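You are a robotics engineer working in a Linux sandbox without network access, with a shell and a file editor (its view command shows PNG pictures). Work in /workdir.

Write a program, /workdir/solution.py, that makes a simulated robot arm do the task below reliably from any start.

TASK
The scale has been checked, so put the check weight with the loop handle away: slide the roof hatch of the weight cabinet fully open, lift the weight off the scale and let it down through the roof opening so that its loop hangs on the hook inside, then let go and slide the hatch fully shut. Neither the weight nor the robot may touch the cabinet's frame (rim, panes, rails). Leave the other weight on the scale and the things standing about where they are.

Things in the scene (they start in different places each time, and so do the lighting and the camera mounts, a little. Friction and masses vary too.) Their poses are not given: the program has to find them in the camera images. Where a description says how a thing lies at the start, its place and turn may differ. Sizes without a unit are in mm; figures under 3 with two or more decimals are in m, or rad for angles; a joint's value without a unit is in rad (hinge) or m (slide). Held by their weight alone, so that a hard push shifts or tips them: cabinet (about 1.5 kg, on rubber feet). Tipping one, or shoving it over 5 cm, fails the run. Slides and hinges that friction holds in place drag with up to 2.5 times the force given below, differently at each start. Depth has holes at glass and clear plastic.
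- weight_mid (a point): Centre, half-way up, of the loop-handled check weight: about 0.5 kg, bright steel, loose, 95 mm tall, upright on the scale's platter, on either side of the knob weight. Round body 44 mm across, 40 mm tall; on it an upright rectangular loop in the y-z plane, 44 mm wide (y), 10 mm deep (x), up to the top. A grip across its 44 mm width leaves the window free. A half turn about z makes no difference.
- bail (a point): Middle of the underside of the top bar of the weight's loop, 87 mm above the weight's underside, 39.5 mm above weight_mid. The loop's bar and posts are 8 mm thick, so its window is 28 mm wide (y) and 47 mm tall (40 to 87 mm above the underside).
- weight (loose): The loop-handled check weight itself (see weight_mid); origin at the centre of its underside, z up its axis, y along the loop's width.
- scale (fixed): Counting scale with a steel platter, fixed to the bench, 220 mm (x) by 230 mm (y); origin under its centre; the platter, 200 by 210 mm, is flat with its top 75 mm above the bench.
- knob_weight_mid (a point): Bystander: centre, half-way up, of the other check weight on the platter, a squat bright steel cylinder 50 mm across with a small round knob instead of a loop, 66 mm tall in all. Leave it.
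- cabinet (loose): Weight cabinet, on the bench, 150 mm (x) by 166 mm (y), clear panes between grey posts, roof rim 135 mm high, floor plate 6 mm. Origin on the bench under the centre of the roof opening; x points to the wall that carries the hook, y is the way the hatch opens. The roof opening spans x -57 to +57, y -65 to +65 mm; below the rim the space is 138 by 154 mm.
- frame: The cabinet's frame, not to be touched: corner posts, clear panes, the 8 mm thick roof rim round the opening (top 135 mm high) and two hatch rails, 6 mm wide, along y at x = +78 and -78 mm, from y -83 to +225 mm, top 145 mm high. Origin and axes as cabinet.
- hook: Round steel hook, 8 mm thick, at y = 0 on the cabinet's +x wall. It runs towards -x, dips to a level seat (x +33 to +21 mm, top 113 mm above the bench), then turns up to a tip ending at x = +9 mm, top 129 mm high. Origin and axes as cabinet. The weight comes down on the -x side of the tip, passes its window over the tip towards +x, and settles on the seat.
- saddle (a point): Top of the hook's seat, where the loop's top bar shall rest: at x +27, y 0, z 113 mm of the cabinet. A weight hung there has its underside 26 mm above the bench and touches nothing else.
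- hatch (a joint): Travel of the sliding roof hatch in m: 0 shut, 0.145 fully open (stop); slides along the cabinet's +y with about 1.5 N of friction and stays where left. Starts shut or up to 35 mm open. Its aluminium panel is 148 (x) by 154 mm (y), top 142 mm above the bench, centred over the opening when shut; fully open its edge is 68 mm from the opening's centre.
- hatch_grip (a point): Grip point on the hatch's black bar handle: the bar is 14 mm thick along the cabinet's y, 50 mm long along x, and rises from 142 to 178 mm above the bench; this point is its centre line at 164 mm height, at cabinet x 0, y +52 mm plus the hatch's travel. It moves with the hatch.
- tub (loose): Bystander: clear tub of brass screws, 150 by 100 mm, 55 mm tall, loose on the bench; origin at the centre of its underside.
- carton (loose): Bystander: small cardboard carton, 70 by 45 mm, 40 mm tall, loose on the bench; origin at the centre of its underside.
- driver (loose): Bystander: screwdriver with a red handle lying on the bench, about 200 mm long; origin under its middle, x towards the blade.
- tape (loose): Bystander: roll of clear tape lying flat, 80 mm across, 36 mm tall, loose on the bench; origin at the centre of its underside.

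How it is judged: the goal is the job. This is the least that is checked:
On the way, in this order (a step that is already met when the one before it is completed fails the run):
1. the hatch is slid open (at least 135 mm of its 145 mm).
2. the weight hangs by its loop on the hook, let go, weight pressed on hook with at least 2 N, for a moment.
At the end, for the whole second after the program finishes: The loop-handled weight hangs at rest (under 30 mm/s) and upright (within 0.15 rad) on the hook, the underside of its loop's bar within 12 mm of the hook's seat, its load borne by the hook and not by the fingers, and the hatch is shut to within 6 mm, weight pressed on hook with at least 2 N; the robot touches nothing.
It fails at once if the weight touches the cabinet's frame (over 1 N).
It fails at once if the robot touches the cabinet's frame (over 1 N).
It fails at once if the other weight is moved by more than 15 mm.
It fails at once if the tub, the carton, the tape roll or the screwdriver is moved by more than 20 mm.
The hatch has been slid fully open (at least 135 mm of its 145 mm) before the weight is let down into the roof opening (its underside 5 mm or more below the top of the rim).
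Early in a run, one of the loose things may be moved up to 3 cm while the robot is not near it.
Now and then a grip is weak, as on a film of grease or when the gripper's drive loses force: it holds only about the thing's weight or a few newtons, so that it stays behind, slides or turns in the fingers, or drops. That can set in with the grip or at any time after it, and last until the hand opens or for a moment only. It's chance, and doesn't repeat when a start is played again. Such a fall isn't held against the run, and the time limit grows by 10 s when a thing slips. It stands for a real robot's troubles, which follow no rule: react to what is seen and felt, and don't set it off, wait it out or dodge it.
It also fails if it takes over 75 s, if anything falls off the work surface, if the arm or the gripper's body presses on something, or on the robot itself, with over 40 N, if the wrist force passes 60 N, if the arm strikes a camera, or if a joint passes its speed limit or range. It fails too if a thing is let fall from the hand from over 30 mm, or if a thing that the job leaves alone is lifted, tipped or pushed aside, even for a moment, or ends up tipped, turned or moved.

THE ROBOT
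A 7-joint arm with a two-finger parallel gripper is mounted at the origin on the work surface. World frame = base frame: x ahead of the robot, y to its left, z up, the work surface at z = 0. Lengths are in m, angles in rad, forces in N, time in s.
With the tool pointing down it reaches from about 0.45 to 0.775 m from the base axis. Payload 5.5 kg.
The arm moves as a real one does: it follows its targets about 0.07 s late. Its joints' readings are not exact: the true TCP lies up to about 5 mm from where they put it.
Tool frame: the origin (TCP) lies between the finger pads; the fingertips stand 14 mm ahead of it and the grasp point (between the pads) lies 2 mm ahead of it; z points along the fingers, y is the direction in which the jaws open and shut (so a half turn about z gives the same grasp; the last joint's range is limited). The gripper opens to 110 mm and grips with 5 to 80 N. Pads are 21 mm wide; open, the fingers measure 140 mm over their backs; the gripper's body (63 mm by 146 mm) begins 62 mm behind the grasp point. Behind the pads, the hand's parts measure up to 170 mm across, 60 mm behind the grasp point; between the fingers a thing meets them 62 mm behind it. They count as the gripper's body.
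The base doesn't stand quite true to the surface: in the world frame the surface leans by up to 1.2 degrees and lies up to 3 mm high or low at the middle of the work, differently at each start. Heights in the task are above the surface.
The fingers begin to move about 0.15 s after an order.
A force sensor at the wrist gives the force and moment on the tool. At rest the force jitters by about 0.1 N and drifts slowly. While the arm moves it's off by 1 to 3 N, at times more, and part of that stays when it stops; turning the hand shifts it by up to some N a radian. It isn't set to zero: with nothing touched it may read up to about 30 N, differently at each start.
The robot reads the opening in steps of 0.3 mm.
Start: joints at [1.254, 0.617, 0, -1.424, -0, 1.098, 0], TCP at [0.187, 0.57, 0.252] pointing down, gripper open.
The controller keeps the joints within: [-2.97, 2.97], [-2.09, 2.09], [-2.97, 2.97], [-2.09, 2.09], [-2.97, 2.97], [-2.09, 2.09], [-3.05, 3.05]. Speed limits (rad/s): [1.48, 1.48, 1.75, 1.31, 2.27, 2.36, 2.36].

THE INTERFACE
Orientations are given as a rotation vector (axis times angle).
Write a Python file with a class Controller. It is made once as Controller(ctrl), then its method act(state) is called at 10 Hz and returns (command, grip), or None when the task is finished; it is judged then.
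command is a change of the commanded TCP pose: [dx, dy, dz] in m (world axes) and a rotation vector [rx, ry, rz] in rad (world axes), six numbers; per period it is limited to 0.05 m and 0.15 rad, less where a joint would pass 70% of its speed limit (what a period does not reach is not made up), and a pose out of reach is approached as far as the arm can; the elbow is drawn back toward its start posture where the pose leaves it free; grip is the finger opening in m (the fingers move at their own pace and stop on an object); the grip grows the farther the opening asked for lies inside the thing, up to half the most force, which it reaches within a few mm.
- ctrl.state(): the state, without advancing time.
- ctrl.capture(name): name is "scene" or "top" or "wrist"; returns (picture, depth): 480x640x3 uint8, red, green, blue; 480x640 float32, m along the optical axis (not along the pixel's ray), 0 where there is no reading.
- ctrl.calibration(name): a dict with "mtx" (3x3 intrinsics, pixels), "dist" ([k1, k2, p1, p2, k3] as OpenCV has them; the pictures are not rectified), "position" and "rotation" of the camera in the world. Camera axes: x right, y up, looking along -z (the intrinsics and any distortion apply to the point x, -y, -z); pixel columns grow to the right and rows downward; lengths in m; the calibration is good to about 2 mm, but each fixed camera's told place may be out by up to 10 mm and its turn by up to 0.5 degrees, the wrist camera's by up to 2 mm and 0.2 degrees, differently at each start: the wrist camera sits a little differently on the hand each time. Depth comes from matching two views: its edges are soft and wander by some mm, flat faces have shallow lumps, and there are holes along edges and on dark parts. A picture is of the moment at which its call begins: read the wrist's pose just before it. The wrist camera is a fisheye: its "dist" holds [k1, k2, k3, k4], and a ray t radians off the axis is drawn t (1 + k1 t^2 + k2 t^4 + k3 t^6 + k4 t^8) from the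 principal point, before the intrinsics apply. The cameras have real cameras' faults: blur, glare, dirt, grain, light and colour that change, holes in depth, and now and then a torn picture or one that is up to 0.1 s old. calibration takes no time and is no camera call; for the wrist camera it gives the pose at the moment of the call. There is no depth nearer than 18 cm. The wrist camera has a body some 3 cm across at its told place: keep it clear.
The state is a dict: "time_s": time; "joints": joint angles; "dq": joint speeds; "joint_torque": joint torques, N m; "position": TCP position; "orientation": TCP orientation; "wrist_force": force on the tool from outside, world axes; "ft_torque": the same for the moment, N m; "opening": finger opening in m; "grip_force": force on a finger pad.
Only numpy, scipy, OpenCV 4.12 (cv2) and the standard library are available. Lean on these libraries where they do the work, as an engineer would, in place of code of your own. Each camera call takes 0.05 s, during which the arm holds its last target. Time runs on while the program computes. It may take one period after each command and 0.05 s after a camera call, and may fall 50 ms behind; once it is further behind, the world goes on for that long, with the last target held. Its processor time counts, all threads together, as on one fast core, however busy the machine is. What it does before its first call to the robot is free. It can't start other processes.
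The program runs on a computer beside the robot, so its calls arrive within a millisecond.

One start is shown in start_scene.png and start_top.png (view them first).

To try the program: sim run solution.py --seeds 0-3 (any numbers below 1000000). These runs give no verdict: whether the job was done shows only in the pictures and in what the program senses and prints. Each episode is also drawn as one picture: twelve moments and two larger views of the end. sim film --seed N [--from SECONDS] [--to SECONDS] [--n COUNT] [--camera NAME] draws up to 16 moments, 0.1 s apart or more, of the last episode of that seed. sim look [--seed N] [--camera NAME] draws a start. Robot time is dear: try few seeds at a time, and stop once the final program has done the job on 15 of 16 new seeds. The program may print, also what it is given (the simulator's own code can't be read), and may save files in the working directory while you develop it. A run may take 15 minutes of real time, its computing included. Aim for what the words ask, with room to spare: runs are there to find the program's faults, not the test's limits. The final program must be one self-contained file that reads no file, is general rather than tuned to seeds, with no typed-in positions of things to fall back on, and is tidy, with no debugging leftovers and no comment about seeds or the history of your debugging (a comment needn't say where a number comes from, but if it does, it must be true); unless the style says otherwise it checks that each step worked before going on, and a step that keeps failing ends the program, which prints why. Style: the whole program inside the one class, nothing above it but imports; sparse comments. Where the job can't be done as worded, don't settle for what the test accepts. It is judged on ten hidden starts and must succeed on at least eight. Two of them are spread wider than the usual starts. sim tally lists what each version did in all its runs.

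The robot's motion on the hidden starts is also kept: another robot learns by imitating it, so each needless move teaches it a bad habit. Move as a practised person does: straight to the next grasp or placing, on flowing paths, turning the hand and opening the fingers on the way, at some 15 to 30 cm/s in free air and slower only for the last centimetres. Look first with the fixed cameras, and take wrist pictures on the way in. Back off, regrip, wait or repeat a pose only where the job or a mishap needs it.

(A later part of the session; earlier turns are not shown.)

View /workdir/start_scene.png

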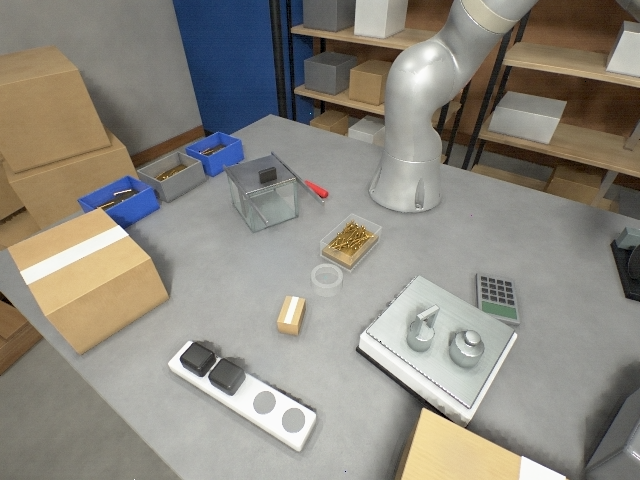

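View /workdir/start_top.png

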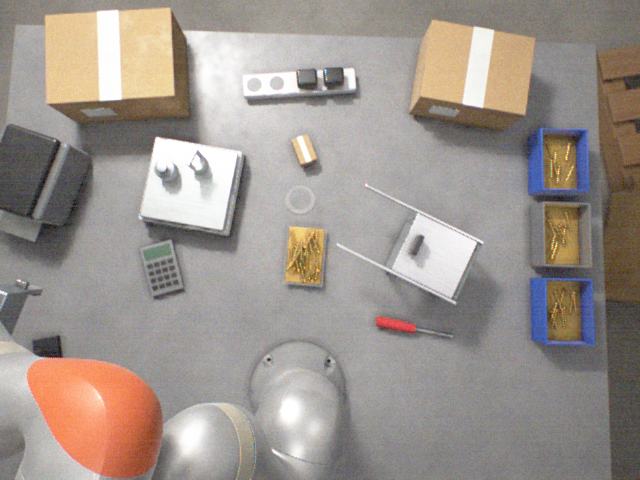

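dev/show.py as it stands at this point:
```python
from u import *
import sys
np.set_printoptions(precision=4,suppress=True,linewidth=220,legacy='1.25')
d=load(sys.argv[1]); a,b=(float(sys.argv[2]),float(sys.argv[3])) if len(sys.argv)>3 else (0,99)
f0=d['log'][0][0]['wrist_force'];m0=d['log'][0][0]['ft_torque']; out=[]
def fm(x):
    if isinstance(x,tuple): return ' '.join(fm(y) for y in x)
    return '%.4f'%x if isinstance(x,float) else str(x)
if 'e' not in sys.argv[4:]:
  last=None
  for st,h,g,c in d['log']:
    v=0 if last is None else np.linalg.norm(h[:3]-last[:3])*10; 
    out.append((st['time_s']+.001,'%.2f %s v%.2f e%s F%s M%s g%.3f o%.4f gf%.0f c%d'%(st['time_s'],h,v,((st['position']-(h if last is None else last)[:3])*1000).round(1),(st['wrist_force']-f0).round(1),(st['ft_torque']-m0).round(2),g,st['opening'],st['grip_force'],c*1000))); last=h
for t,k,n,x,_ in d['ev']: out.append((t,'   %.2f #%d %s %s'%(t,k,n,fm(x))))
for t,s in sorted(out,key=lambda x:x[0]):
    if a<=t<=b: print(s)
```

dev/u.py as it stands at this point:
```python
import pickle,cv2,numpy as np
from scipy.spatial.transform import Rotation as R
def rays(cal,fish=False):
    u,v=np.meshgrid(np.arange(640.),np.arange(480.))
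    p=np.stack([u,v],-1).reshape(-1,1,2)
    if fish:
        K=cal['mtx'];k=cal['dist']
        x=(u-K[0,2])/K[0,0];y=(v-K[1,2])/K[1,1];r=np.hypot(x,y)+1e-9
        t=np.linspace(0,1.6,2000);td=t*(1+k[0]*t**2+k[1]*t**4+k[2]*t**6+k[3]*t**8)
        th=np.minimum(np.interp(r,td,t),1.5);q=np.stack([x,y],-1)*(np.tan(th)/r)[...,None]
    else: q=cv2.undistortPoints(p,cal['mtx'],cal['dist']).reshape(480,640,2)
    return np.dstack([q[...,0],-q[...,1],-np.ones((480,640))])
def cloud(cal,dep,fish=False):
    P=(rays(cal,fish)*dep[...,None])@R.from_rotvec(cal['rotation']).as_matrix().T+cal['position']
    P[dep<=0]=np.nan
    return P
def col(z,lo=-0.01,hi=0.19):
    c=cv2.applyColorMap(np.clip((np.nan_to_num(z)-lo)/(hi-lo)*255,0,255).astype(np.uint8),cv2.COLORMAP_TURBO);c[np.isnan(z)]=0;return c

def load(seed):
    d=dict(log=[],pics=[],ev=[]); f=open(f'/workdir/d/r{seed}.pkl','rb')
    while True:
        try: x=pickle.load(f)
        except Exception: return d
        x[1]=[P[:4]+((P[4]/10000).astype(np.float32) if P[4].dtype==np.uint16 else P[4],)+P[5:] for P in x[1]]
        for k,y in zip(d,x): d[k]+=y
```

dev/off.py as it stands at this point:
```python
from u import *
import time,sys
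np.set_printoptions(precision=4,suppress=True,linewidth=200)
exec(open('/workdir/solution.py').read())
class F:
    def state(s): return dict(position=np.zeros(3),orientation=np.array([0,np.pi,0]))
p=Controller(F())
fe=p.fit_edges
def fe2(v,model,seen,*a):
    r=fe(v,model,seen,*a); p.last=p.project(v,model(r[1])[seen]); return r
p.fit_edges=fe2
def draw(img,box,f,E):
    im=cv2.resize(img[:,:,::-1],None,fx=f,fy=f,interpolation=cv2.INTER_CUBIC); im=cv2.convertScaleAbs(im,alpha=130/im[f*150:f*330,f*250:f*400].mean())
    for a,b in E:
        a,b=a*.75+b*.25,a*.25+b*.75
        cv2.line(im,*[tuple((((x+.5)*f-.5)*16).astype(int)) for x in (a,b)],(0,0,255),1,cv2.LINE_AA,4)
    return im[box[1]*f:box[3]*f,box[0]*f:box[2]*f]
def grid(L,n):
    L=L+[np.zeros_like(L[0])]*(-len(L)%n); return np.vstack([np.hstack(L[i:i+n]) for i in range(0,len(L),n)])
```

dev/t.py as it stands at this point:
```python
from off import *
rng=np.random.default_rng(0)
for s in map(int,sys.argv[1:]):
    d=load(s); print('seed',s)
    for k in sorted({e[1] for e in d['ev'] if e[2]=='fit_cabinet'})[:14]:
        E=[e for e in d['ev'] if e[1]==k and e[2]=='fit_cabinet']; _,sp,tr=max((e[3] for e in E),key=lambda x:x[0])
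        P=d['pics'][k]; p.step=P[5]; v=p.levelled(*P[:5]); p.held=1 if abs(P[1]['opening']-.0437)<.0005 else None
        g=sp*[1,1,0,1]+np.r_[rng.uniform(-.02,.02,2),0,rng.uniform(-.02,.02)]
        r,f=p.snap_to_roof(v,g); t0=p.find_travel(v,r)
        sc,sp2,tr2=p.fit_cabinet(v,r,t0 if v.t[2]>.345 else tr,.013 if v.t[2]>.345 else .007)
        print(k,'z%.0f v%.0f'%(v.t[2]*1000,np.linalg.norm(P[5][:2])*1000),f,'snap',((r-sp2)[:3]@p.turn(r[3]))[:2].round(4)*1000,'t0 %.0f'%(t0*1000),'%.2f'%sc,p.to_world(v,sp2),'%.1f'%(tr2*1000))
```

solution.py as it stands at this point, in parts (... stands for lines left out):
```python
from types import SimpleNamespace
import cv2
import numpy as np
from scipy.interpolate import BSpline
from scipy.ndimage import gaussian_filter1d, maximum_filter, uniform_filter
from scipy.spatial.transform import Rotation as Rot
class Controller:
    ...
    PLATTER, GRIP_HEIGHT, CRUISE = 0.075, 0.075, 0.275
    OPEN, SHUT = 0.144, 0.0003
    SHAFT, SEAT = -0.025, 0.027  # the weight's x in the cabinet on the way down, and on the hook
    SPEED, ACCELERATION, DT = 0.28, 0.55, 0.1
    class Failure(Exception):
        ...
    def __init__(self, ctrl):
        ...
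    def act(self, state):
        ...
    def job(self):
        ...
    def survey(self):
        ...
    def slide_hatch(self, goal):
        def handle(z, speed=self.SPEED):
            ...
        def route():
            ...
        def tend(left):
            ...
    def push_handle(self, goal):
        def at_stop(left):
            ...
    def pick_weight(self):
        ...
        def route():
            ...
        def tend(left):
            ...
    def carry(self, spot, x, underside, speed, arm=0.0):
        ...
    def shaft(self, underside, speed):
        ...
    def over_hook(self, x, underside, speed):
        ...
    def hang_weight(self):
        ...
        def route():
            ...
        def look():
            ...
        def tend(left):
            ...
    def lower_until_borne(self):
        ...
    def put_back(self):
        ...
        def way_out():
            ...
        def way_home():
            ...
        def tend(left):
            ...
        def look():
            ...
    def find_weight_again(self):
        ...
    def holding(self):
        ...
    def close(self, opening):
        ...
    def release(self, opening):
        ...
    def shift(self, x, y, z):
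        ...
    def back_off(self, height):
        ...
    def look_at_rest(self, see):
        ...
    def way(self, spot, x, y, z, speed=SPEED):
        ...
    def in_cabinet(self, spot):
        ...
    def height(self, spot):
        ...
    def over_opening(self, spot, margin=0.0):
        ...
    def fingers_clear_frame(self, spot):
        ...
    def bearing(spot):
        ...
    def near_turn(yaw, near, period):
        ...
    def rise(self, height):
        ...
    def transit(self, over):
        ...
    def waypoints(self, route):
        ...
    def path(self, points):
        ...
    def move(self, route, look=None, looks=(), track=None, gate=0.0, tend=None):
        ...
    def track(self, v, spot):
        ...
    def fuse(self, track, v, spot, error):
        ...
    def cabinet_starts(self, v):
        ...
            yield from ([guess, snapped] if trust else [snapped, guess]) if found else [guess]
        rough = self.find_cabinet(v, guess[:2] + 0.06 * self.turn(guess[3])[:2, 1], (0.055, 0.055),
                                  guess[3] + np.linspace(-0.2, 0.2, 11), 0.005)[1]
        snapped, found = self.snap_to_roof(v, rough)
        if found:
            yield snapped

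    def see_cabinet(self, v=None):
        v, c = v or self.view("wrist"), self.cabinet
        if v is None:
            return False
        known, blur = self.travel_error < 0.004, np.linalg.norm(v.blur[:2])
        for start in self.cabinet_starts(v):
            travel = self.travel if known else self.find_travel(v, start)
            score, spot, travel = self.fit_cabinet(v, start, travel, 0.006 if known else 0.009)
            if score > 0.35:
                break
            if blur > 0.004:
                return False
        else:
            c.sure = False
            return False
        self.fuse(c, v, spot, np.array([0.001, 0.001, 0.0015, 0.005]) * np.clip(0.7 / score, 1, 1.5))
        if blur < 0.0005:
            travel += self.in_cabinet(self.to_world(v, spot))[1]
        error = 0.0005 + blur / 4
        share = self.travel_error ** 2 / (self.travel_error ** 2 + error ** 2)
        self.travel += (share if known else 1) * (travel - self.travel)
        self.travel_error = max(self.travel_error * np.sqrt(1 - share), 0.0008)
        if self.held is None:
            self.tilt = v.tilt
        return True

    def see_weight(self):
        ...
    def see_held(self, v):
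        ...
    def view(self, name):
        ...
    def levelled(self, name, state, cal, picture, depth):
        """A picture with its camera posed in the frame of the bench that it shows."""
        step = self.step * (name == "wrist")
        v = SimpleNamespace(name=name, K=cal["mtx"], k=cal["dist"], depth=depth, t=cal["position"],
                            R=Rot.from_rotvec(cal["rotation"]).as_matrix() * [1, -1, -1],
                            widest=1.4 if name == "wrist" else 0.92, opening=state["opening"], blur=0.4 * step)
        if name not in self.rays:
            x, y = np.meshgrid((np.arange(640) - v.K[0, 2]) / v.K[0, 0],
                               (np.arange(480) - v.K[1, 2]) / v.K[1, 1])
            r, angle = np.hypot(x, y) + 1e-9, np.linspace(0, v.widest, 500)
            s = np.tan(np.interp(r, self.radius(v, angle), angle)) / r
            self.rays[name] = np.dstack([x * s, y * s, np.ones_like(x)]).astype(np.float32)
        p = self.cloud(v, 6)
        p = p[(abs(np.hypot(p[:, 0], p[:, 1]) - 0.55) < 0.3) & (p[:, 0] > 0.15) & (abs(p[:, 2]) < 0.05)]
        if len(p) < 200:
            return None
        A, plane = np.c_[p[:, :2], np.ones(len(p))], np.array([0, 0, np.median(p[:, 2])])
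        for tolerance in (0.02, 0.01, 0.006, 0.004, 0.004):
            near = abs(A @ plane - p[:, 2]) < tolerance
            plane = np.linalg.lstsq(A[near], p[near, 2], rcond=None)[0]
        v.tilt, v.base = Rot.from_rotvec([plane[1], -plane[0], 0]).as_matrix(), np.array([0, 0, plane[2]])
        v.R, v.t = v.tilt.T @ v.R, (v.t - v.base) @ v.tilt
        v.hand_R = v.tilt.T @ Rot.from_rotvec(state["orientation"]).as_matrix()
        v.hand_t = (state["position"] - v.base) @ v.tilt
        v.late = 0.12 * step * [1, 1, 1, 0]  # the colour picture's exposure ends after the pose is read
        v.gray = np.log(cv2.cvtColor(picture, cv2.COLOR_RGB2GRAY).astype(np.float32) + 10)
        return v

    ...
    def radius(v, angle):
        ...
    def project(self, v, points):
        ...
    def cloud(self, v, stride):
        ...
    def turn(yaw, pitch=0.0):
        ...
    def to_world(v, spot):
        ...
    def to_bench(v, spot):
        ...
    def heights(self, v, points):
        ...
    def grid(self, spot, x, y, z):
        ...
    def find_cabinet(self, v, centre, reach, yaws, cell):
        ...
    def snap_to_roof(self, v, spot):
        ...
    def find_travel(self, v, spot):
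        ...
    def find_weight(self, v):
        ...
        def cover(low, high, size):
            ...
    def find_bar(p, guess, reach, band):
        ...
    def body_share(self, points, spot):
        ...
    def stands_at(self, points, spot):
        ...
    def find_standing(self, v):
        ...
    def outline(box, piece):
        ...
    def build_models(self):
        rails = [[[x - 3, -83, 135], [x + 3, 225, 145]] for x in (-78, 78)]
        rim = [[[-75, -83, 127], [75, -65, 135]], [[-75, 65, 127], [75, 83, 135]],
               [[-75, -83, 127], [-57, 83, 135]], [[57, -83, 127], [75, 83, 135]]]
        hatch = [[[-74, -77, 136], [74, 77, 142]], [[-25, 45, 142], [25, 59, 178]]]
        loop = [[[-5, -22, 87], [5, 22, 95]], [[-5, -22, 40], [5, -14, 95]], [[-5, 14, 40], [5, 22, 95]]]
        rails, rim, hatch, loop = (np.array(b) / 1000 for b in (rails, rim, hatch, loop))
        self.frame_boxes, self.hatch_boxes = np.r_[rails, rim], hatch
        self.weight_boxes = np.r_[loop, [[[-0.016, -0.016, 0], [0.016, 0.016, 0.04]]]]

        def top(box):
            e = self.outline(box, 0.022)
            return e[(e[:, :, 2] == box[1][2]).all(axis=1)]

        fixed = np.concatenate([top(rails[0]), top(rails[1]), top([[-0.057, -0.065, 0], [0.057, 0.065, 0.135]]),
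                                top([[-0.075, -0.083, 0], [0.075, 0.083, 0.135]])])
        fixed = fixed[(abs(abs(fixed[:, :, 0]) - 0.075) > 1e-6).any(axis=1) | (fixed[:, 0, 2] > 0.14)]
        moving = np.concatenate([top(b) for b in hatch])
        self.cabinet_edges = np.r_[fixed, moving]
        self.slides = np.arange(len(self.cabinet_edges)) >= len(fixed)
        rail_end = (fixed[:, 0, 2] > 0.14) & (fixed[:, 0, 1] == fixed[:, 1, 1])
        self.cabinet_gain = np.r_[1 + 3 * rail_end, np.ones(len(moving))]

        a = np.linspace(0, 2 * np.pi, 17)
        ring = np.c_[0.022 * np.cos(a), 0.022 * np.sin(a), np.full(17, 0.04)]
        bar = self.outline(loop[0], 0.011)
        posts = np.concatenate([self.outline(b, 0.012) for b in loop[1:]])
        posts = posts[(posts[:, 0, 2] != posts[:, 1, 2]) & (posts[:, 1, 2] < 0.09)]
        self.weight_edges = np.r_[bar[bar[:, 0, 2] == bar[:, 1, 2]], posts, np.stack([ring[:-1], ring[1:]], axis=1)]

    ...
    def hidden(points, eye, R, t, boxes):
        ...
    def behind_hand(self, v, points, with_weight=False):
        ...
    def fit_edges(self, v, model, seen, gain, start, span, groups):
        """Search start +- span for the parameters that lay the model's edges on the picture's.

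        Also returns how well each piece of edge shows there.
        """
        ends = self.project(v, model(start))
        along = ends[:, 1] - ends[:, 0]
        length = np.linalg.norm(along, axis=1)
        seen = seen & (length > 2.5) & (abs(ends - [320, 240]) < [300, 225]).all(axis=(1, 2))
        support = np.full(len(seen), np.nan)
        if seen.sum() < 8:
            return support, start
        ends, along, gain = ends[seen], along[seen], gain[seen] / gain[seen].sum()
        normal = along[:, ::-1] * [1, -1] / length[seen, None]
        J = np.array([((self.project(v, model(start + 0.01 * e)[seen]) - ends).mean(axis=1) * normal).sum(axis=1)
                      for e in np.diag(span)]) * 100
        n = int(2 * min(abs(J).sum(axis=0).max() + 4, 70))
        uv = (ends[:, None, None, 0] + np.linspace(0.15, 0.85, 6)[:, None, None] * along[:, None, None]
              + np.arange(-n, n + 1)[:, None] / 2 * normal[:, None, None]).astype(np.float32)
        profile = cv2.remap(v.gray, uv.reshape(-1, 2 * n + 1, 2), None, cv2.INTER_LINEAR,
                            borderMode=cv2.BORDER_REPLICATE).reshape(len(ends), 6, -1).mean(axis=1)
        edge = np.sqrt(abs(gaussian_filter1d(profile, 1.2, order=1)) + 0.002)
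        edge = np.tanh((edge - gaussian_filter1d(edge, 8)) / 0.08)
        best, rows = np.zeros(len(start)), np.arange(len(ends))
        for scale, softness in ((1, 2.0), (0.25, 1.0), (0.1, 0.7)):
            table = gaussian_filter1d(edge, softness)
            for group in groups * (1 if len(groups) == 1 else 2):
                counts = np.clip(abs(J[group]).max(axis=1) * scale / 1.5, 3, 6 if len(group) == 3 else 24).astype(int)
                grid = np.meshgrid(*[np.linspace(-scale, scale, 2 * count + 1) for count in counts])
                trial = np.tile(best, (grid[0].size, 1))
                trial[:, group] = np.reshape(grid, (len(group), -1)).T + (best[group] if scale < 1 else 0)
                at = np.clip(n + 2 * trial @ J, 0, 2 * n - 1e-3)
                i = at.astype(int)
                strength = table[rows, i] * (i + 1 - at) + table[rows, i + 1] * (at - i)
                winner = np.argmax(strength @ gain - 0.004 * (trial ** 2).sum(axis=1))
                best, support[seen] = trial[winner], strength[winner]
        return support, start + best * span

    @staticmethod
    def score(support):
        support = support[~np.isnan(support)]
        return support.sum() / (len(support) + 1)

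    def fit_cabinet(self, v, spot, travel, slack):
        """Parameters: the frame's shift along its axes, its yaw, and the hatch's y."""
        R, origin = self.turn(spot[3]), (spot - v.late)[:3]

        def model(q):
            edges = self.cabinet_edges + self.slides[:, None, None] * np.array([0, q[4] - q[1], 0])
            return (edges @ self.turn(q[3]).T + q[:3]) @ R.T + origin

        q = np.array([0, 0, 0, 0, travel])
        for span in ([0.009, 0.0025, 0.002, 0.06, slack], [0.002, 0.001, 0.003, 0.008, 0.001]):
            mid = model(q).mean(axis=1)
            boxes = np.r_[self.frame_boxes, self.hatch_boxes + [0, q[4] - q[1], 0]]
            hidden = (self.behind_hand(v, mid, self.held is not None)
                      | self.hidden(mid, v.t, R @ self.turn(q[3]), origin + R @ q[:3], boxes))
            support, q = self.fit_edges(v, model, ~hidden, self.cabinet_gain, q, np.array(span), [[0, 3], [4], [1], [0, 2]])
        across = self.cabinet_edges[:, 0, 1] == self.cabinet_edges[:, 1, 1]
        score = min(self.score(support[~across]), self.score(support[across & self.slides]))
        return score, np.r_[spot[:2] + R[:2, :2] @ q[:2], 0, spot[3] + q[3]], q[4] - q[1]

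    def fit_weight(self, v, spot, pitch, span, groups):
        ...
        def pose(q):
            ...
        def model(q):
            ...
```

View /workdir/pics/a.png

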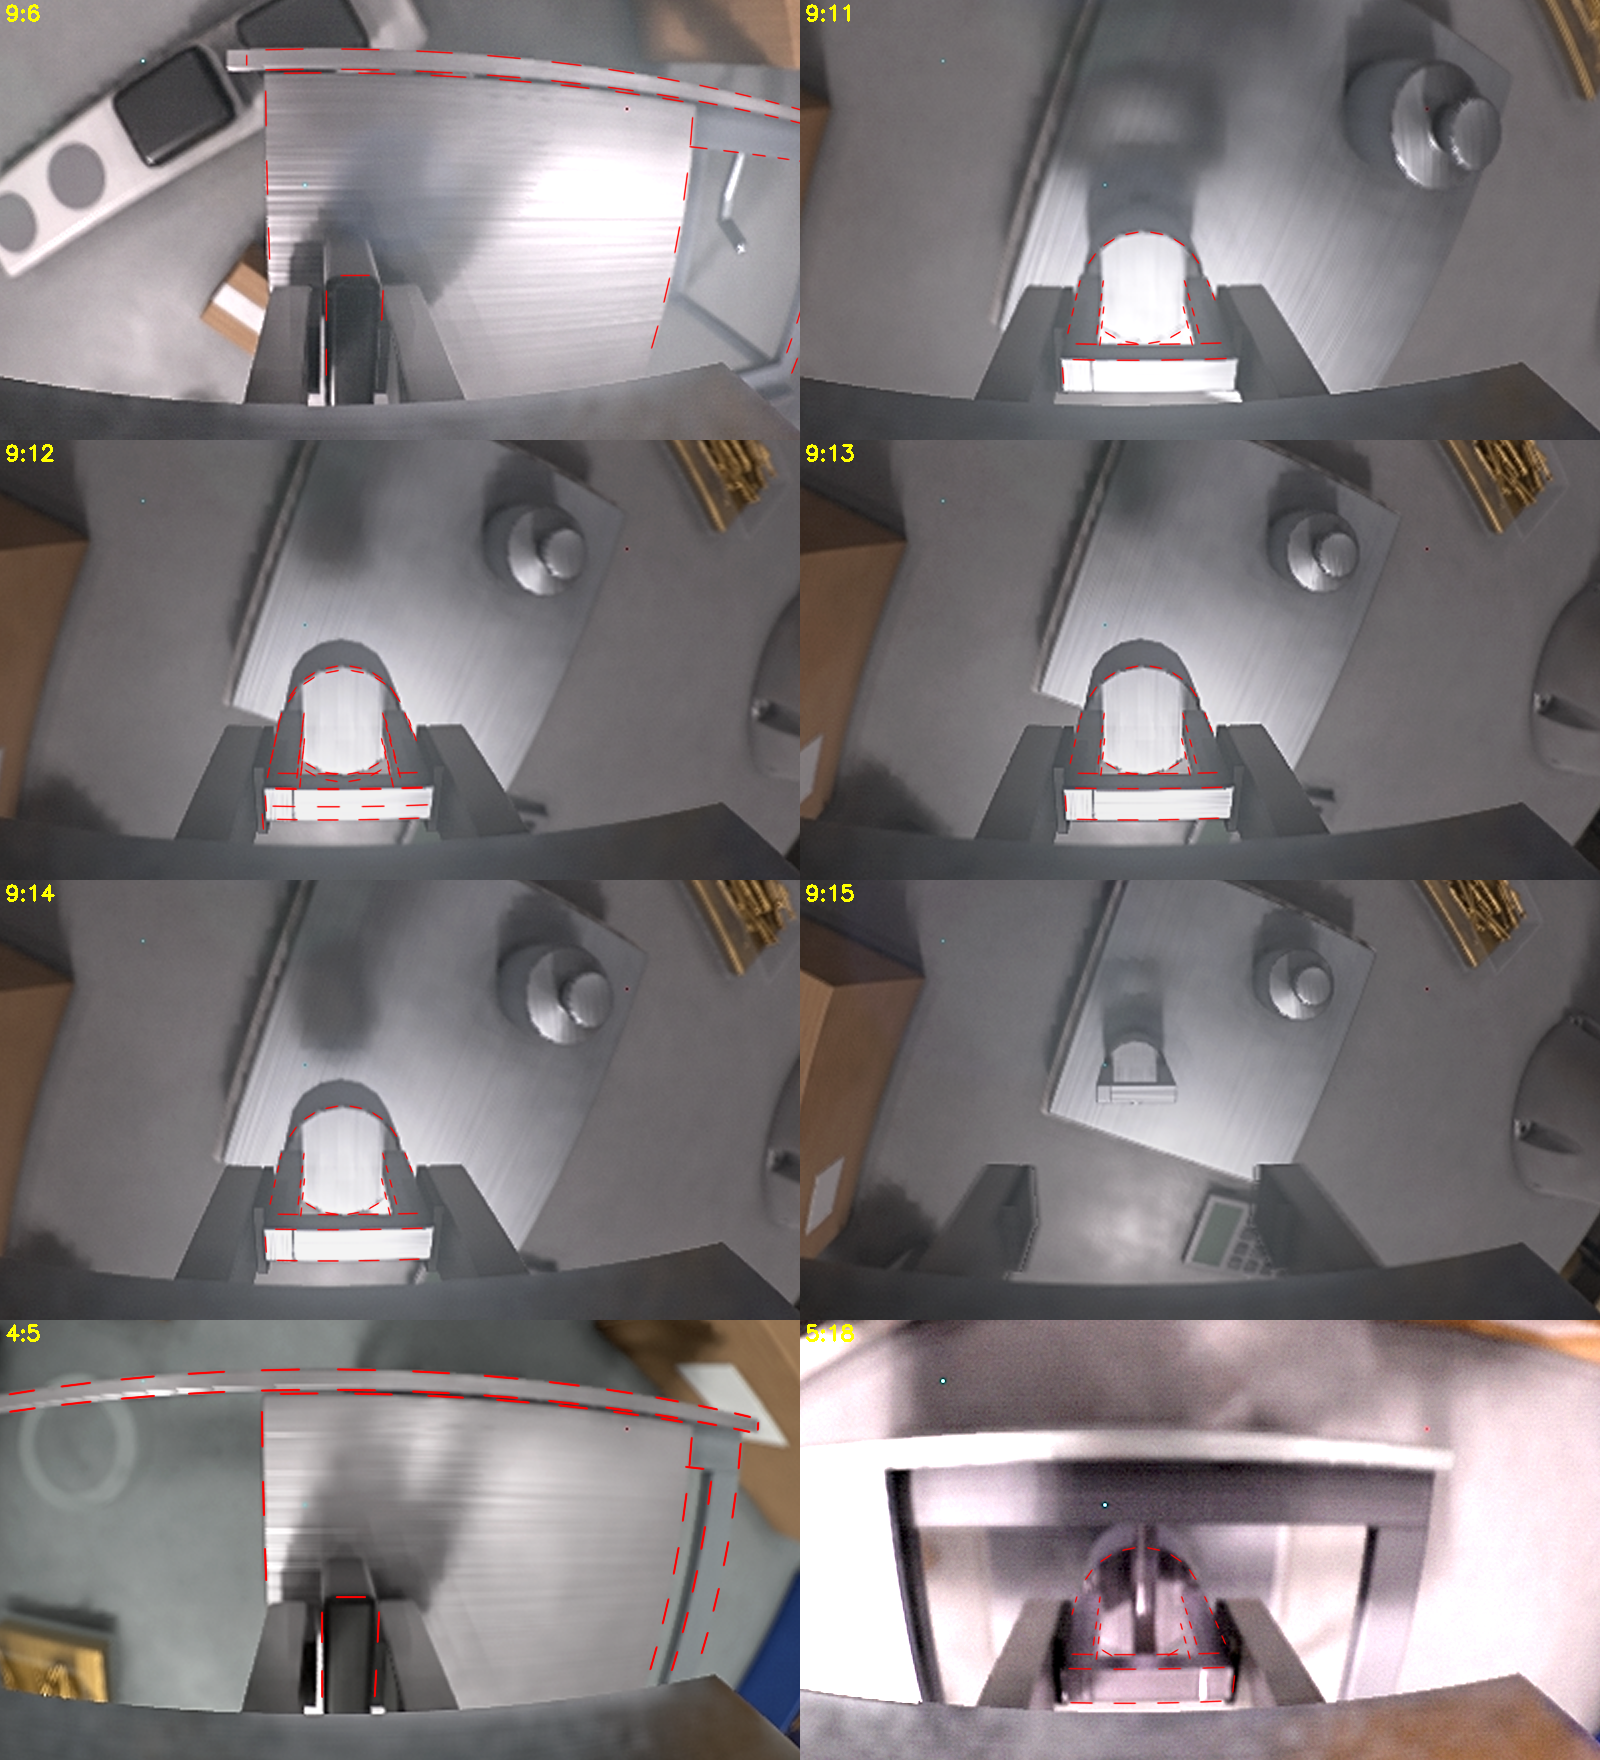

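```bash
cd /workdir; python3 dev/show.py 9 4.3 6.6 | cut -c1-200; for s in 5 6 7 8; do python3 dev/show.py $s 4.5 6.7 | grep 'g0.015' | tail -6| cut -c1-170; echo; done
```

```text
4.30 [ 0.6753 -0.1558  0.1644 -0.3799] v0.08 e[ 0.  -0.   6.5] F[-0.9 -0.2 -0.1] M[ 0.23 -0.1  -0.13] g0.080 o0.0799 gf0 c0
   4.40 #4 fit_cabinet 0.7006 [ 0.6449 -0.2281  0.     -0.3818] 0.0250
   4.40 #4 fuse [ 0.6449 -0.2281 -0.0039 -0.3818] [ 0.6452 -0.2278 -0.0037 -0.381 ] True
4.40 [ 0.6751 -0.156   0.1618 -0.3806] v0.03 e[-0.  -0.   5.1] F[-1.   0.1 -0.6] M[ 0.21 -0.1  -0.13] g0.080 o0.0799 gf0 c75
4.55 [ 0.6751 -0.156   0.1618 -0.3806] v0.00 e[0.1 0.1 1.5] F[-0.2 -0.2  0.5] M[ 0.22 -0.1  -0.12] g0.015 o0.0799 gf0 c1
4.65 [ 0.6751 -0.156   0.1618 -0.3806] v0.00 e[-0.  0. -0.] F[-0.4 -0.5 -0.3] M[ 0.22 -0.09 -0.13] g0.015 o0.0799 gf0 c0
4.75 [ 0.6751 -0.156   0.1618 -0.3806] v0.00 e[-0. -0. -0.] F[-0.4 -0.4 -0. ] M[ 0.22 -0.1  -0.13] g0.015 o0.0707 gf0 c0
4.85 [ 0.6751 -0.156   0.1618 -0.3806] v0.00 e[ 0. -0. -0.] F[-0.5 -0.6 -0.1] M[ 0.22 -0.09 -0.13] g0.015 o0.0346 gf0 c0
4.95 [ 0.6751 -0.156   0.1618 -0.3806] v0.00 e[ 0.  0. -0.] F[-0.6 -0.6  0.1] M[ 0.22 -0.1  -0.13] g0.015 o0.0176 gf0 c0
   5.05 #5 fit_cabinet 0.6711 [ 0.6448 -0.2283  0.     -0.3818] 0.0247
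   5.05 #5 fuse [ 0.6448 -0.2283 -0.0039 -0.3818] [ 0.645  -0.2281 -0.0038 -0.3814] True
5.05 [ 0.6763 -0.1532  0.1618 -0.3806] v0.03 e[ 0. -0. -0.] F[-0.5 -0.5  0. ] M[ 0.22 -0.1  -0.14] g0.015 o0.0156 gf0 c48
5.20 [ 0.6794 -0.1453  0.1618 -0.3806] v0.09 e[-0.8 -1.9 -0. ] F[-2.7 -4.   0.2] M[-0.37  0.21 -0.15] g0.015 o0.0153 gf2 c0
5.30 [ 0.6846 -0.1322  0.1617 -0.3806] v0.14 e[-2.2 -5.6  0. ] F[-2.8 -4.6 -0.9] M[-0.38  0.38 -0.15] g0.015 o0.0153 gf2 c0
5.40 [ 0.6911 -0.116   0.1615 -0.3806] v0.17 e[-3.6 -9.  -0. ] F[-3.1 -4.5 -1. ] M[-0.36  0.5  -0.15] g0.015 o0.0153 gf2 c2
5.50 [ 0.6974 -0.1004  0.1614 -0.3806] v0.17 e[ -4.5 -11.1  -0. ] F[-4.5 -3.9 -1.9] M[-0.39  0.38 -0.16] g0.015 o0.0153 gf2 c1
5.60 [ 0.7033 -0.0856  0.1613 -0.3806] v0.16 e[ -4.3 -10.7  -0.1] F[-2.2 -4.  -2.9] M[-0.37  0.23 -0.15] g0.015 o0.0153 gf2 c0
5.70 [ 0.7086 -0.0722  0.1612 -0.3806] v0.14 e[ -4.1 -10.1  -0.1] F[-2.1 -4.8 -4.1] M[-0.35  0.19 -0.15] g0.015 o0.0153 gf2 c0
5.80 [ 0.7133 -0.0606  0.1611 -0.3806] v0.12 e[-3.7 -9.2 -0.1] F[-2.  -3.9 -4.2] M[-0.35  0.18 -0.15] g0.015 o0.0153 gf2 c1
5.90 [ 0.717  -0.0513  0.161  -0.3806] v0.10 e[-3.2 -7.9 -0.2] F[-1.7 -3.2 -3.7] M[-0.33  0.19 -0.15] g0.015 o0.0153 gf2 c1
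6.00 [ 0.7194 -0.0454  0.161  -0.3806] v0.06 e[-2.6 -6.4 -0.2] F[-1.8 -3.3 -3.2] M[-0.31  0.18 -0.15] g0.015 o0.0153 gf2 c3
6.10 [ 0.7198 -0.0444  0.161  -0.3806] v0.01 e[-1.8 -4.2 -0.2] F[-1.6 -2.8 -3.3] M[-0.28  0.16 -0.14] g0.015 o0.0153 gf2 c1
6.20 [ 0.7198 -0.0444  0.161  -0.3806] v0.00 e[-0.5 -0.8 -0.2] F[-1.5 -2.3 -4. ] M[-0.21  0.13 -0.15] g0.015 o0.0153 gf2 c0
   6.30 #6 fit_cabinet 0.5500 [ 0.6448 -0.2272  0.     -0.3817] 0.1428
   6.30 #6 fuse [ 0.6448 -0.2272 -0.0044 -0.3817] [ 0.6449 -0.2277 -0.0041 -0.3815] True
6.30 [ 0.7198 -0.0444  0.161  -0.3806] v0.00 e[-0.2 -0.2 -0.2] F[-1.7 -3.5 -3.5] M[-0.25  0.17 -0.14] g0.070 o0.0153 gf2 c71
6.45 [ 0.7198 -0.0444  0.161  -0.3806] v0.00 e[-0.2 -0.2 -0.2] F[-1.9 -3.2 -3. ] M[-0.2   0.17 -0.14] g0.070 o0.0153 gf1 c0
6.55 [ 0.7198 -0.0444  0.164  -0.3806] v0.03 e[-0.  -0.1 -0.1] F[-0.2 -0.4 -0.4] M[ 0.23 -0.1  -0.13] g0.070 o0.0244 gf0 c0
5.85 [ 0.6499  0.035   0.1677 -0.2037] v0.15 e[ -2.3 -10.6  -0.3] F[-1.  -2.8  0.4] M[-0.3   0.3   0.42] g0.015 o0.0153 gf1 c1
5.95 [ 0.6526  0.0479  0.168  -0.2037] v0.13 e[-2.1 -9.8 -0.3] F[-2.1 -2.2 -0.6] M[-0.27  0.29  0.43] g0.015 o0.0153 gf1 c1
6.05 [ 0.6548  0.0587  0.1682 -0.2037] v0.11 e[-1.9 -8.7 -0.3] F[-0.7 -2.6 -1.2] M[-0.26  0.25  0.43] g0.015 o0.0153 gf1 c0
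6.15 [ 0.6565  0.0669  0.1684 -0.2037] v0.08 e[-1.6 -7.3 -0.3] F[-1.6 -1.7 -1. ] M[-0.25  0.27  0.41] g0.015 o0.0153 gf1 c0
6.25 [ 0.6572  0.0704  0.1685 -0.2037] v0.04 e[-1.3 -5.5 -0.2] F[-1.3 -1.6 -1.4] M[-0.2   0.25  0.41] g0.015 o0.0153 gf1 c0
6.35 [ 0.6572  0.0704  0.1685 -0.2037] v0.00 e[-0.7 -2.4 -0.2] F[-0.8 -1.4 -1.1] M[-0.16  0.2   0.41] g0.015 o0.0153 gf1 c0

5.70 [ 0.6514 -0.0749  0.1663 -0.2229] v0.14 e[ -2.4 -10.2  -0.3] F[-2.4 -3.1 -2.9] M[-0.63  0.27  0.58] g0.015 o0.0153 gf2 c0
5.80 [ 0.6541 -0.063   0.1664 -0.2229] v0.12 e[-2.2 -9.3 -0.3] F[-2.6 -3.8 -3.1] M[-0.61  0.27  0.59] g0.015 o0.0153 gf2 c0
5.90 [ 0.6563 -0.0532  0.1665 -0.2229] v0.10 e[-2.  -8.1 -0.2] F[-1.6 -3.1 -3.4] M[-0.6   0.25  0.58] g0.015 o0.0153 gf2 c0
6.00 [ 0.6579 -0.0462  0.1665 -0.2229] v0.07 e[-1.7 -6.7 -0.2] F[-1.9 -3.  -3.4] M[-0.59  0.26  0.59] g0.015 o0.0153 gf2 c0
6.10 [ 0.6583 -0.0444  0.1665 -0.2229] v0.02 e[-1.3 -4.8 -0.2] F[-2.3 -3.3 -2.6] M[-0.55  0.23  0.58] g0.015 o0.0153 gf2 c1
6.20 [ 0.6583 -0.0444  0.1665 -0.2229] v0.00 e[-0.5 -1.4 -0.2] F[-1.5 -2.3 -2.7] M[-0.49  0.19  0.57] g0.015 o0.0153 gf2 c0

5.80 [ 0.5486 -0.2014  0.1661  0.17  ] v0.16 e[  1.9 -11.2  -0.3] F[-0.3 -4.  -3.8] M[-0.66 -0.02  0.09] g0.015 o0.0153 gf2 c2
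5.90 [ 0.5462 -0.1874  0.1663  0.17  ] v0.14 e[  1.8 -10.5  -0.2] F[ 0.  -3.8 -3.3] M[-0.67 -0.01  0.09] g0.015 o0.0153 gf2 c0
6.00 [ 0.5441 -0.1755  0.1665  0.17  ] v0.12 e[ 1.6 -9.4 -0.2] F[ 0.4 -3.8 -3.8] M[-0.65 -0.01  0.09] g0.015 o0.0153 gf2 c0
6.10 [ 0.5426 -0.1663  0.1666  0.17  ] v0.09 e[ 1.4 -8.1 -0.2] F[-0.1 -4.2 -3.2] M[-0.64 -0.01  0.08] g0.015 o0.0153 gf2 c0
6.20 [ 0.5417 -0.1613  0.1667  0.17  ] v0.05 e[ 1.  -6.3 -0.2] F[ 0.3 -2.7 -3.3] M[-0.59 -0.01  0.09] g0.015 o0.0153 gf2 c0
6.30 [ 0.5417 -0.1613  0.1667  0.17  ] v0.00 e[ 0.6 -3.5 -0.1] F[-0.7 -3.  -2.7] M[-0.55  0.03  0.09] g0.015 o0.0153 gf2 c0

5.30 [ 0.5466  0.0104  0.1676 -0.1656] v0.15 e[ -1.9 -10.7  -0.1] F[-1.9 -3.  -3.3] M[-0.87  0.28 -0.01] g0.015 o0.0153 gf2 c0
5.40 [ 0.5487  0.0231  0.1676 -0.1656] v0.13 e[-1.7 -9.8 -0.1] F[-1.7 -3.4 -4.1] M[-0.85  0.23 -0.01] g0.015 o0.0153 gf2 c1
5.50 [ 0.5504  0.0336  0.1676 -0.1656] v0.11 e[-1.6 -8.7 -0.2] F[-1.  -2.7 -4.6] M[-0.83  0.18 -0.01] g0.015 o0.0153 gf2 c0
5.60 [ 0.5517  0.0411  0.1676 -0.1656] v0.08 e[-1.3 -7.2 -0.2] F[-1.3 -2.9 -3.7] M[-0.81  0.23 -0.02] g0.015 o0.0153 gf2 c2
5.70 [ 0.5521  0.0434  0.1676 -0.1656] v0.02 e[-1.  -5.2 -0.2] F[-1.7 -2.3 -4.5] M[-0.77  0.28 -0.01] g0.015 o0.0153 gf2 c0
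5.80 [ 0.5521  0.0434  0.1676 -0.1656] v0.00 e[-0.5 -1.7 -0.2] F[-1.1 -0.9 -3.6] M[-0.71  0.26 -0.01] g0.015 o0.0153 gf2 c1
```

```bash
cd /workdir; cat > dev/sl.py <<'E'
from u import *
import sys
for s in sys.argv[1:]:
    L=load(s)['log']; segs=[];cur=[]
    for i,l in enumerate(L):
        if l[2]==.0152: cur.append(i)
        elif cur: segs.append(cur);cur=[]
    for g in segs:
        f0=L[g[0]+2][0]['wrist_force']; y=L[g[0]][1][3]; F=np.array([L[i][0]['wrist_force']-f0 for i in g[6:]])
        if len(F)>3: print(s,'Fy %.1f'%np.median(F@[-np.sin(y),np.cos(y),0]),'Fx %.1f'%np.median(F@[np.cos(y),np.sin(y),0]),'Fz',F[:,2].round(0).astype(int))
E
python3 dev/sl.py 0 1 2 3 5 6 7 8 9
python3 - <<'E'
s=open('/workdir/dev/percep.py').read()
s=s.replace("v.gray = np.log(cv2.cvtColor(picture, cv2.COLOR_RGB2GRAY).astype(np.float32) + 10)","v.picture = picture.astype(np.float32)")
s=s.replace("""cv2.remap(v.gray, uv""","cv2.remap(v.picture, uv").replace(""".reshape(len(ends), 6, -1).mean(axis=1)
        edge = np.sqrt(abs(gaussian_filter1d(profile, 1.2, order=1)) + 0.002)""",""".reshape(len(ends), 6, -1, 3).mean(axis=1)
        edge = np.sqrt(abs(gaussian_filter1d(np.log(profile + 10), 1.2, axis=1, order=1)).max(axis=2) + 0.002)""")
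s=s.replace("""        fixed = np.concatenate([top(rails[0]), top(rails[1]), top([[-0.057, -0.065, 0], [0.057, 0.065, 0.135]]),
                                top([[-0.075, -0.083, 0], [0.075, 0.083, 0.135]])])
        fixed = fixed[(abs(abs(fixed[:, :, 0]) - 0.075) > 1e-6).any(axis=1) | (fixed[:, 0, 2] > 0.14)]
""","""        opening, outer = top(np.array([[-57, -65, 0], [57, 65, 135]]) / 1000), top(rim[0])
        fixed = np.concatenate([top(rails[0]), top(rails[1]), opening[(opening[:, :, 1] < 0.064).any(axis=1)],
                                outer[(outer[:, :, 1] < -0.08).all(axis=1)]])
""").replace("np.r_[1 + 3 * rail_end,","np.r_[1 + 4 * rail_end,")
s=s.replace("travel, slack):","travel, frame_slack, hatch_slack):").replace("[0.009, 0.0025, 0.002, 0.06, slack]","[0.009, frame_slack, 0.002, 0.06, hatch_slack]")
s=s.replace("""            support, q = self.fit_edges(v, model, ~hidden, self.cabinet_gain""","""            if travel < 0.008:  # the rim's outer edge would be mistaken for the shut hatch's
                hidden |= (self.cabinet_edges[:, 0, 2] < 0.14) & (self.cabinet_edges[:, 0, 1] < -0.08)
            support, q = self.fit_edges(v, model, ~hidden, self.cabinet_gain""")
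open('/workdir/dev/percep.py','w').write(s)
s=open('/workdir/dev/task.py').read()
s=s.replace("""        if blur < 0.0005:
            travel += self.in_cabinet(self.to_world(v, spot))[1]
""","").replace("self.fit_cabinet(v, start, travel, 0.006 if known else 0.009)","self.fit_cabinet(v, start, travel, frame_slack, 0.006 if known else 0.009)").replace("def see_cabinet(self, v=None):","def see_cabinet(self, v=None, frame_slack=0.003):")
open('/workdir/dev/task.py','w').write(s)
E
cat dev/head.py dev/top.py dev/task.py dev/percep.py > solution.py
cat > dev/t.py <<'E'
from off import *
for s in map(int,sys.argv[1:]):
    d=load(s); print('seed',s)
    for k in sorted({e[1] for e in d['ev'] if e[2]=='fit_cabinet'}):
        P=d['pics'][k]
        if P[1]['opening']>.02: continue
        E=[e for e in d['ev'] if e[1]==k and e[2]=='fit_cabinet']; s0,sp,tr=max((e[3] for e in E),key=lambda x:x[0])
        p.step=P[5]; v=p.levelled(*P[:5]); R=p.turn(sp[3]); o=''
        for dy in (0,-.008,.008):
            g=sp*[1,1,0,1]; g[:3]+=R[:,1]*dy
            sc,sp2,tr2=p.fit_cabinet(v,g,tr-dy if tr>.01 else tr,.003 if dy==0 else .014,.006 if tr>.01 or dy==0 else .012); o+=' | %.2f %.1f'%(sc,tr2*1000)
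        r,f=p.snap_to_roof(v,sp*[1,1,0,1])
        print(k,'%.2f %.1f'%(s0,tr*1000),o,f,((r-sp)[:3]@R)[:2].round(4)*1000)
E
python3 dev/t.py 0 1 2 3 4 5 6 7 8 9
```

```text
0 Fy -3.1 Fx -0.8 Fz [-4 -3 -2 -2 -2 -2 -2 -2 -2 -2 -2]
0 Fy 2.6 Fx 1.4 Fz [2 3 4 3 3 2 2 2 2 3 2 2 2]
1 Fy -2.9 Fx -1.7 Fz [-1 -1 -2 -4 -3 -3 -3 -3 -3 -3 -2 -3]
1 Fy 2.9 Fx 1.7 Fz [0 1 2 2 3 3 3 2 3 1 2 2 1 1]
2 Fy -2.9 Fx -2.2 Fz [-1 -1  0 -1 -1 -1 -1 -1 -2 -2 -2]
2 Fy 3.3 Fx 2.4 Fz [0 1 1 1 1 1 1 1 1 1 1 0 0]
3 Fy -2.3 Fx -1.2 Fz [-3 -3 -3 -2 -2 -2 -1 -2 -2 -2 -2]
3 Fy 2.1 Fx 1.5 Fz [2 2 3 2 1 1 1 1 1 1 1 1 0]
5 Fy -2.3 Fx -1.7 Fz [ 0 -1 -2 -2 -1  0 -1 -1 -1 -2 -1]
5 Fy 2.5 Fx 1.5 Fz [0 0 0 1 1 1 1 2 1 2 1 1]
6 Fy -3.4 Fx -1.2 Fz [-1 -1 -3 -4 -3 -3 -3 -3 -3 -3 -3 -3]
6 Fy 3.7 Fx 1.7 Fz [2 0 1 2 3 2 2 2 3 3 1 1]
7 Fy -3.7 Fx -0.2 Fz [-2 -3 -5 -5 -4 -4 -4 -4 -4 -3]
7 Fy 3.5 Fx 0.9 Fz [0 2 3 4 3 3 3 3 2 3 2 2]
8 Fy -4.4 Fx -0.5 Fz [-1  0 -1 -2 -2 -3 -4 -4 -4 -4 -4]
8 Fy 4.2 Fx 2.4 Fz [0 1 1 0 0 2 1 1 1 1 2 1]
9 Fy -4.0 Fx -0.4 Fz [ 0 -1 -1 -2 -3 -4 -4 -4 -3 -3 -4]
9 Fy 3.9 Fx 2.3 Fz [0 0 0 2 2 2 2 2 3 2 2 2]
seed 0
5 0.63 18.5  | 0.64 18.5 | 0.64 18.3 | 0.64 18.5 True [ 0. -1.]
6 0.61 144.1  | 0.64 144.1 | 0.64 144.1 | 0.64 144.1 True [-1. -3.]
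16 0.61 144.2  | 0.67 144.2 | 0.68 144.2 | 0.67 144.1 True [ 0. -3.]
17 0.51 3.1  | 0.60 2.1 | 0.58 1.9 | 0.69 2.7 True [0. 0.]
seed 1
5 0.49 13.8  | 0.53 14.8 | 0.53 14.9 | 0.53 14.8 True [-1.  0.]
6 0.70 144.9  | 0.70 144.7 | 0.69 144.6 | 0.70 144.6 True [-1.  2.]
15 0.49 142.6  | 0.69 144.7 | 0.69 144.6 | 0.69 144.8 True [-1. -1.]
16 0.34 2.9  | 0.69 3.9 | 0.68 3.8 | 0.48 4.8 True [ 0. -2.]
17 0.43 0.2  | 0.68 -5.9 | 0.66 3.8 | 0.66 3.3 True [-1. -5.]
seed 2
5 0.72 24.6  | 0.71 24.6 | 0.71 24.4 | 0.71 24.6 True [-1.  1.]
6 0.69 144.5  | 0.70 144.5 | 0.70 144.7 | 0.70 144.5 True [-1.  1.]
15 0.64 144.7  | 0.68 144.8 | 0.67 144.9 | 0.67 144.7 True [-1.  1.]
16 0.66 0.7  | 0.67 0.7 | 0.66 -0.1 | 0.65 0.5 True [-1.  2.]
seed 3
5 0.61 22.6  | 0.62 22.8 | 0.63 22.8 | 0.62 22.8 True [-1.  1.]
6 0.51 144.5  | 0.59 144.7 | 0.61 144.6 | 0.61 144.4 False [0. 0.]
15 0.52 144.3  | 0.54 144.6 | 0.56 144.4 | 0.56 144.4 False [-1. -0.]
16 0.55 -0.2  | 0.55 0.2 | 0.45 -0.0 | 0.44 -0.5 True [-1.  1.]
seed 4
5 0.28 32.8  | 0.31 32.5 | 0.32 32.7 | 0.30 32.6 True [-1. -1.]
6 0.28 32.8  | 0.30 32.8 | 0.32 32.8 | 0.31 32.8 True [-1. -1.]
7 0.27 32.8  | 0.29 32.8 | 0.31 32.7 | 0.31 32.8 True [-1. -2.]
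13 0.26 32.4  | 0.31 32.4 | 0.29 32.3 | 0.31 32.4 True [ 0. -1.]
14 0.27 32.3  | 0.30 32.4 | 0.30 32.6 | 0.29 32.3 True [-0. -2.]
15 0.26 32.5  | 0.30 32.5 | 0.31 32.3 | 0.31 32.3 True [-0. -2.]
21 0.27 32.6  | 0.31 32.3 | 0.31 32.4 | 0.31 32.6 True [-1. -1.]
22 0.28 32.4  | 0.32 32.4 | 0.32 32.7 | 0.32 32.4 True [-1. -2.]
23 0.27 32.5  | 0.30 32.5 | 0.31 32.3 | 0.31 32.5 True [-1. -1.]
seed 5
6 0.81 17.4  | 0.75 17.2 | 0.76 17.2 | 0.75 17.3 True [-1.  2.]
7 0.56 144.2  | 0.57 144.2 | 0.57 144.3 | 0.57 144.1 True [-1.  3.]
20 0.54 144.4  | 0.57 144.5 | 0.56 144.5 | 0.56 144.5 True [-1.  2.]
21 0.61 0.8  | 0.59 1.0 | 0.26 2.7 | 0.60 0.5 True [0. 2.]
seed 6
5 0.68 7.3  | 0.69 6.9 | 0.68 6.9 | 0.69 6.7 True [-0. -1.]
6 0.63 144.0  | 0.63 144.1 | 0.63 144.2 | 0.62 144.0 True [-1. -3.]
19 0.63 144.0  | 0.63 143.9 | 0.63 144.1 | 0.63 143.9 True [ 0. -3.]
20 0.61 0.5  | 0.60 0.9 | 0.57 1.3 | 0.60 0.9 True [ 0. -1.]
seed 7
5 0.51 28.2  | 0.53 28.2 | 0.52 28.1 | 0.51 28.2 True [0. 0.]
6 0.57 143.8  | 0.59 143.9 | 0.59 143.9 | 0.59 143.8 True [-1. -2.]
19 0.61 144.0  | 0.62 143.8 | 0.62 143.9 | 0.62 143.8 True [-1. -2.]
20 0.56 1.8  | 0.54 2.3 | 0.49 4.2 | 0.52 2.5 True [-1. -0.]
seed 8
5 0.63 20.0  | 0.67 20.7 | 0.67 20.9 | 0.65 20.1 True [-1. -0.]
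6 0.62 143.8  | 0.64 143.8 | 0.63 143.8 | 0.60 143.7 True [-1.  1.]
19 0.66 143.3  | 0.64 143.2 | 0.62 143.1 | 0.63 143.1 True [-0.  1.]
20 0.67 0.7  | 0.67 0.7 | 0.65 0.7 | 0.66 0.7 True [-1.  1.]
seed 9
5 0.67 24.7  | 0.68 24.5 | 0.68 24.5 | 0.68 24.7 True [-0. -2.]
6 0.55 142.8  | 0.47 142.8 | 0.50 142.9 | 0.50 142.8 True [ 0. -1.]
20 0.62 137.9  | 0.62 137.6 | 0.54 141.8 | 0.57 140.8 True [-1. -4.]
21 0.67 142.9  | 0.68 143.0 | 0.48 150.0 | 0.68 142.9 True [-1. -6.]
34 0.57 142.9  | 0.54 142.9 | 0.54 142.7 | 0.54 142.9 True [-1. -5.]
35 0.51 0.3  | 0.46 1.0 | 0.43 1.5 | 0.57 0.8 True [ 0. -2.]
```

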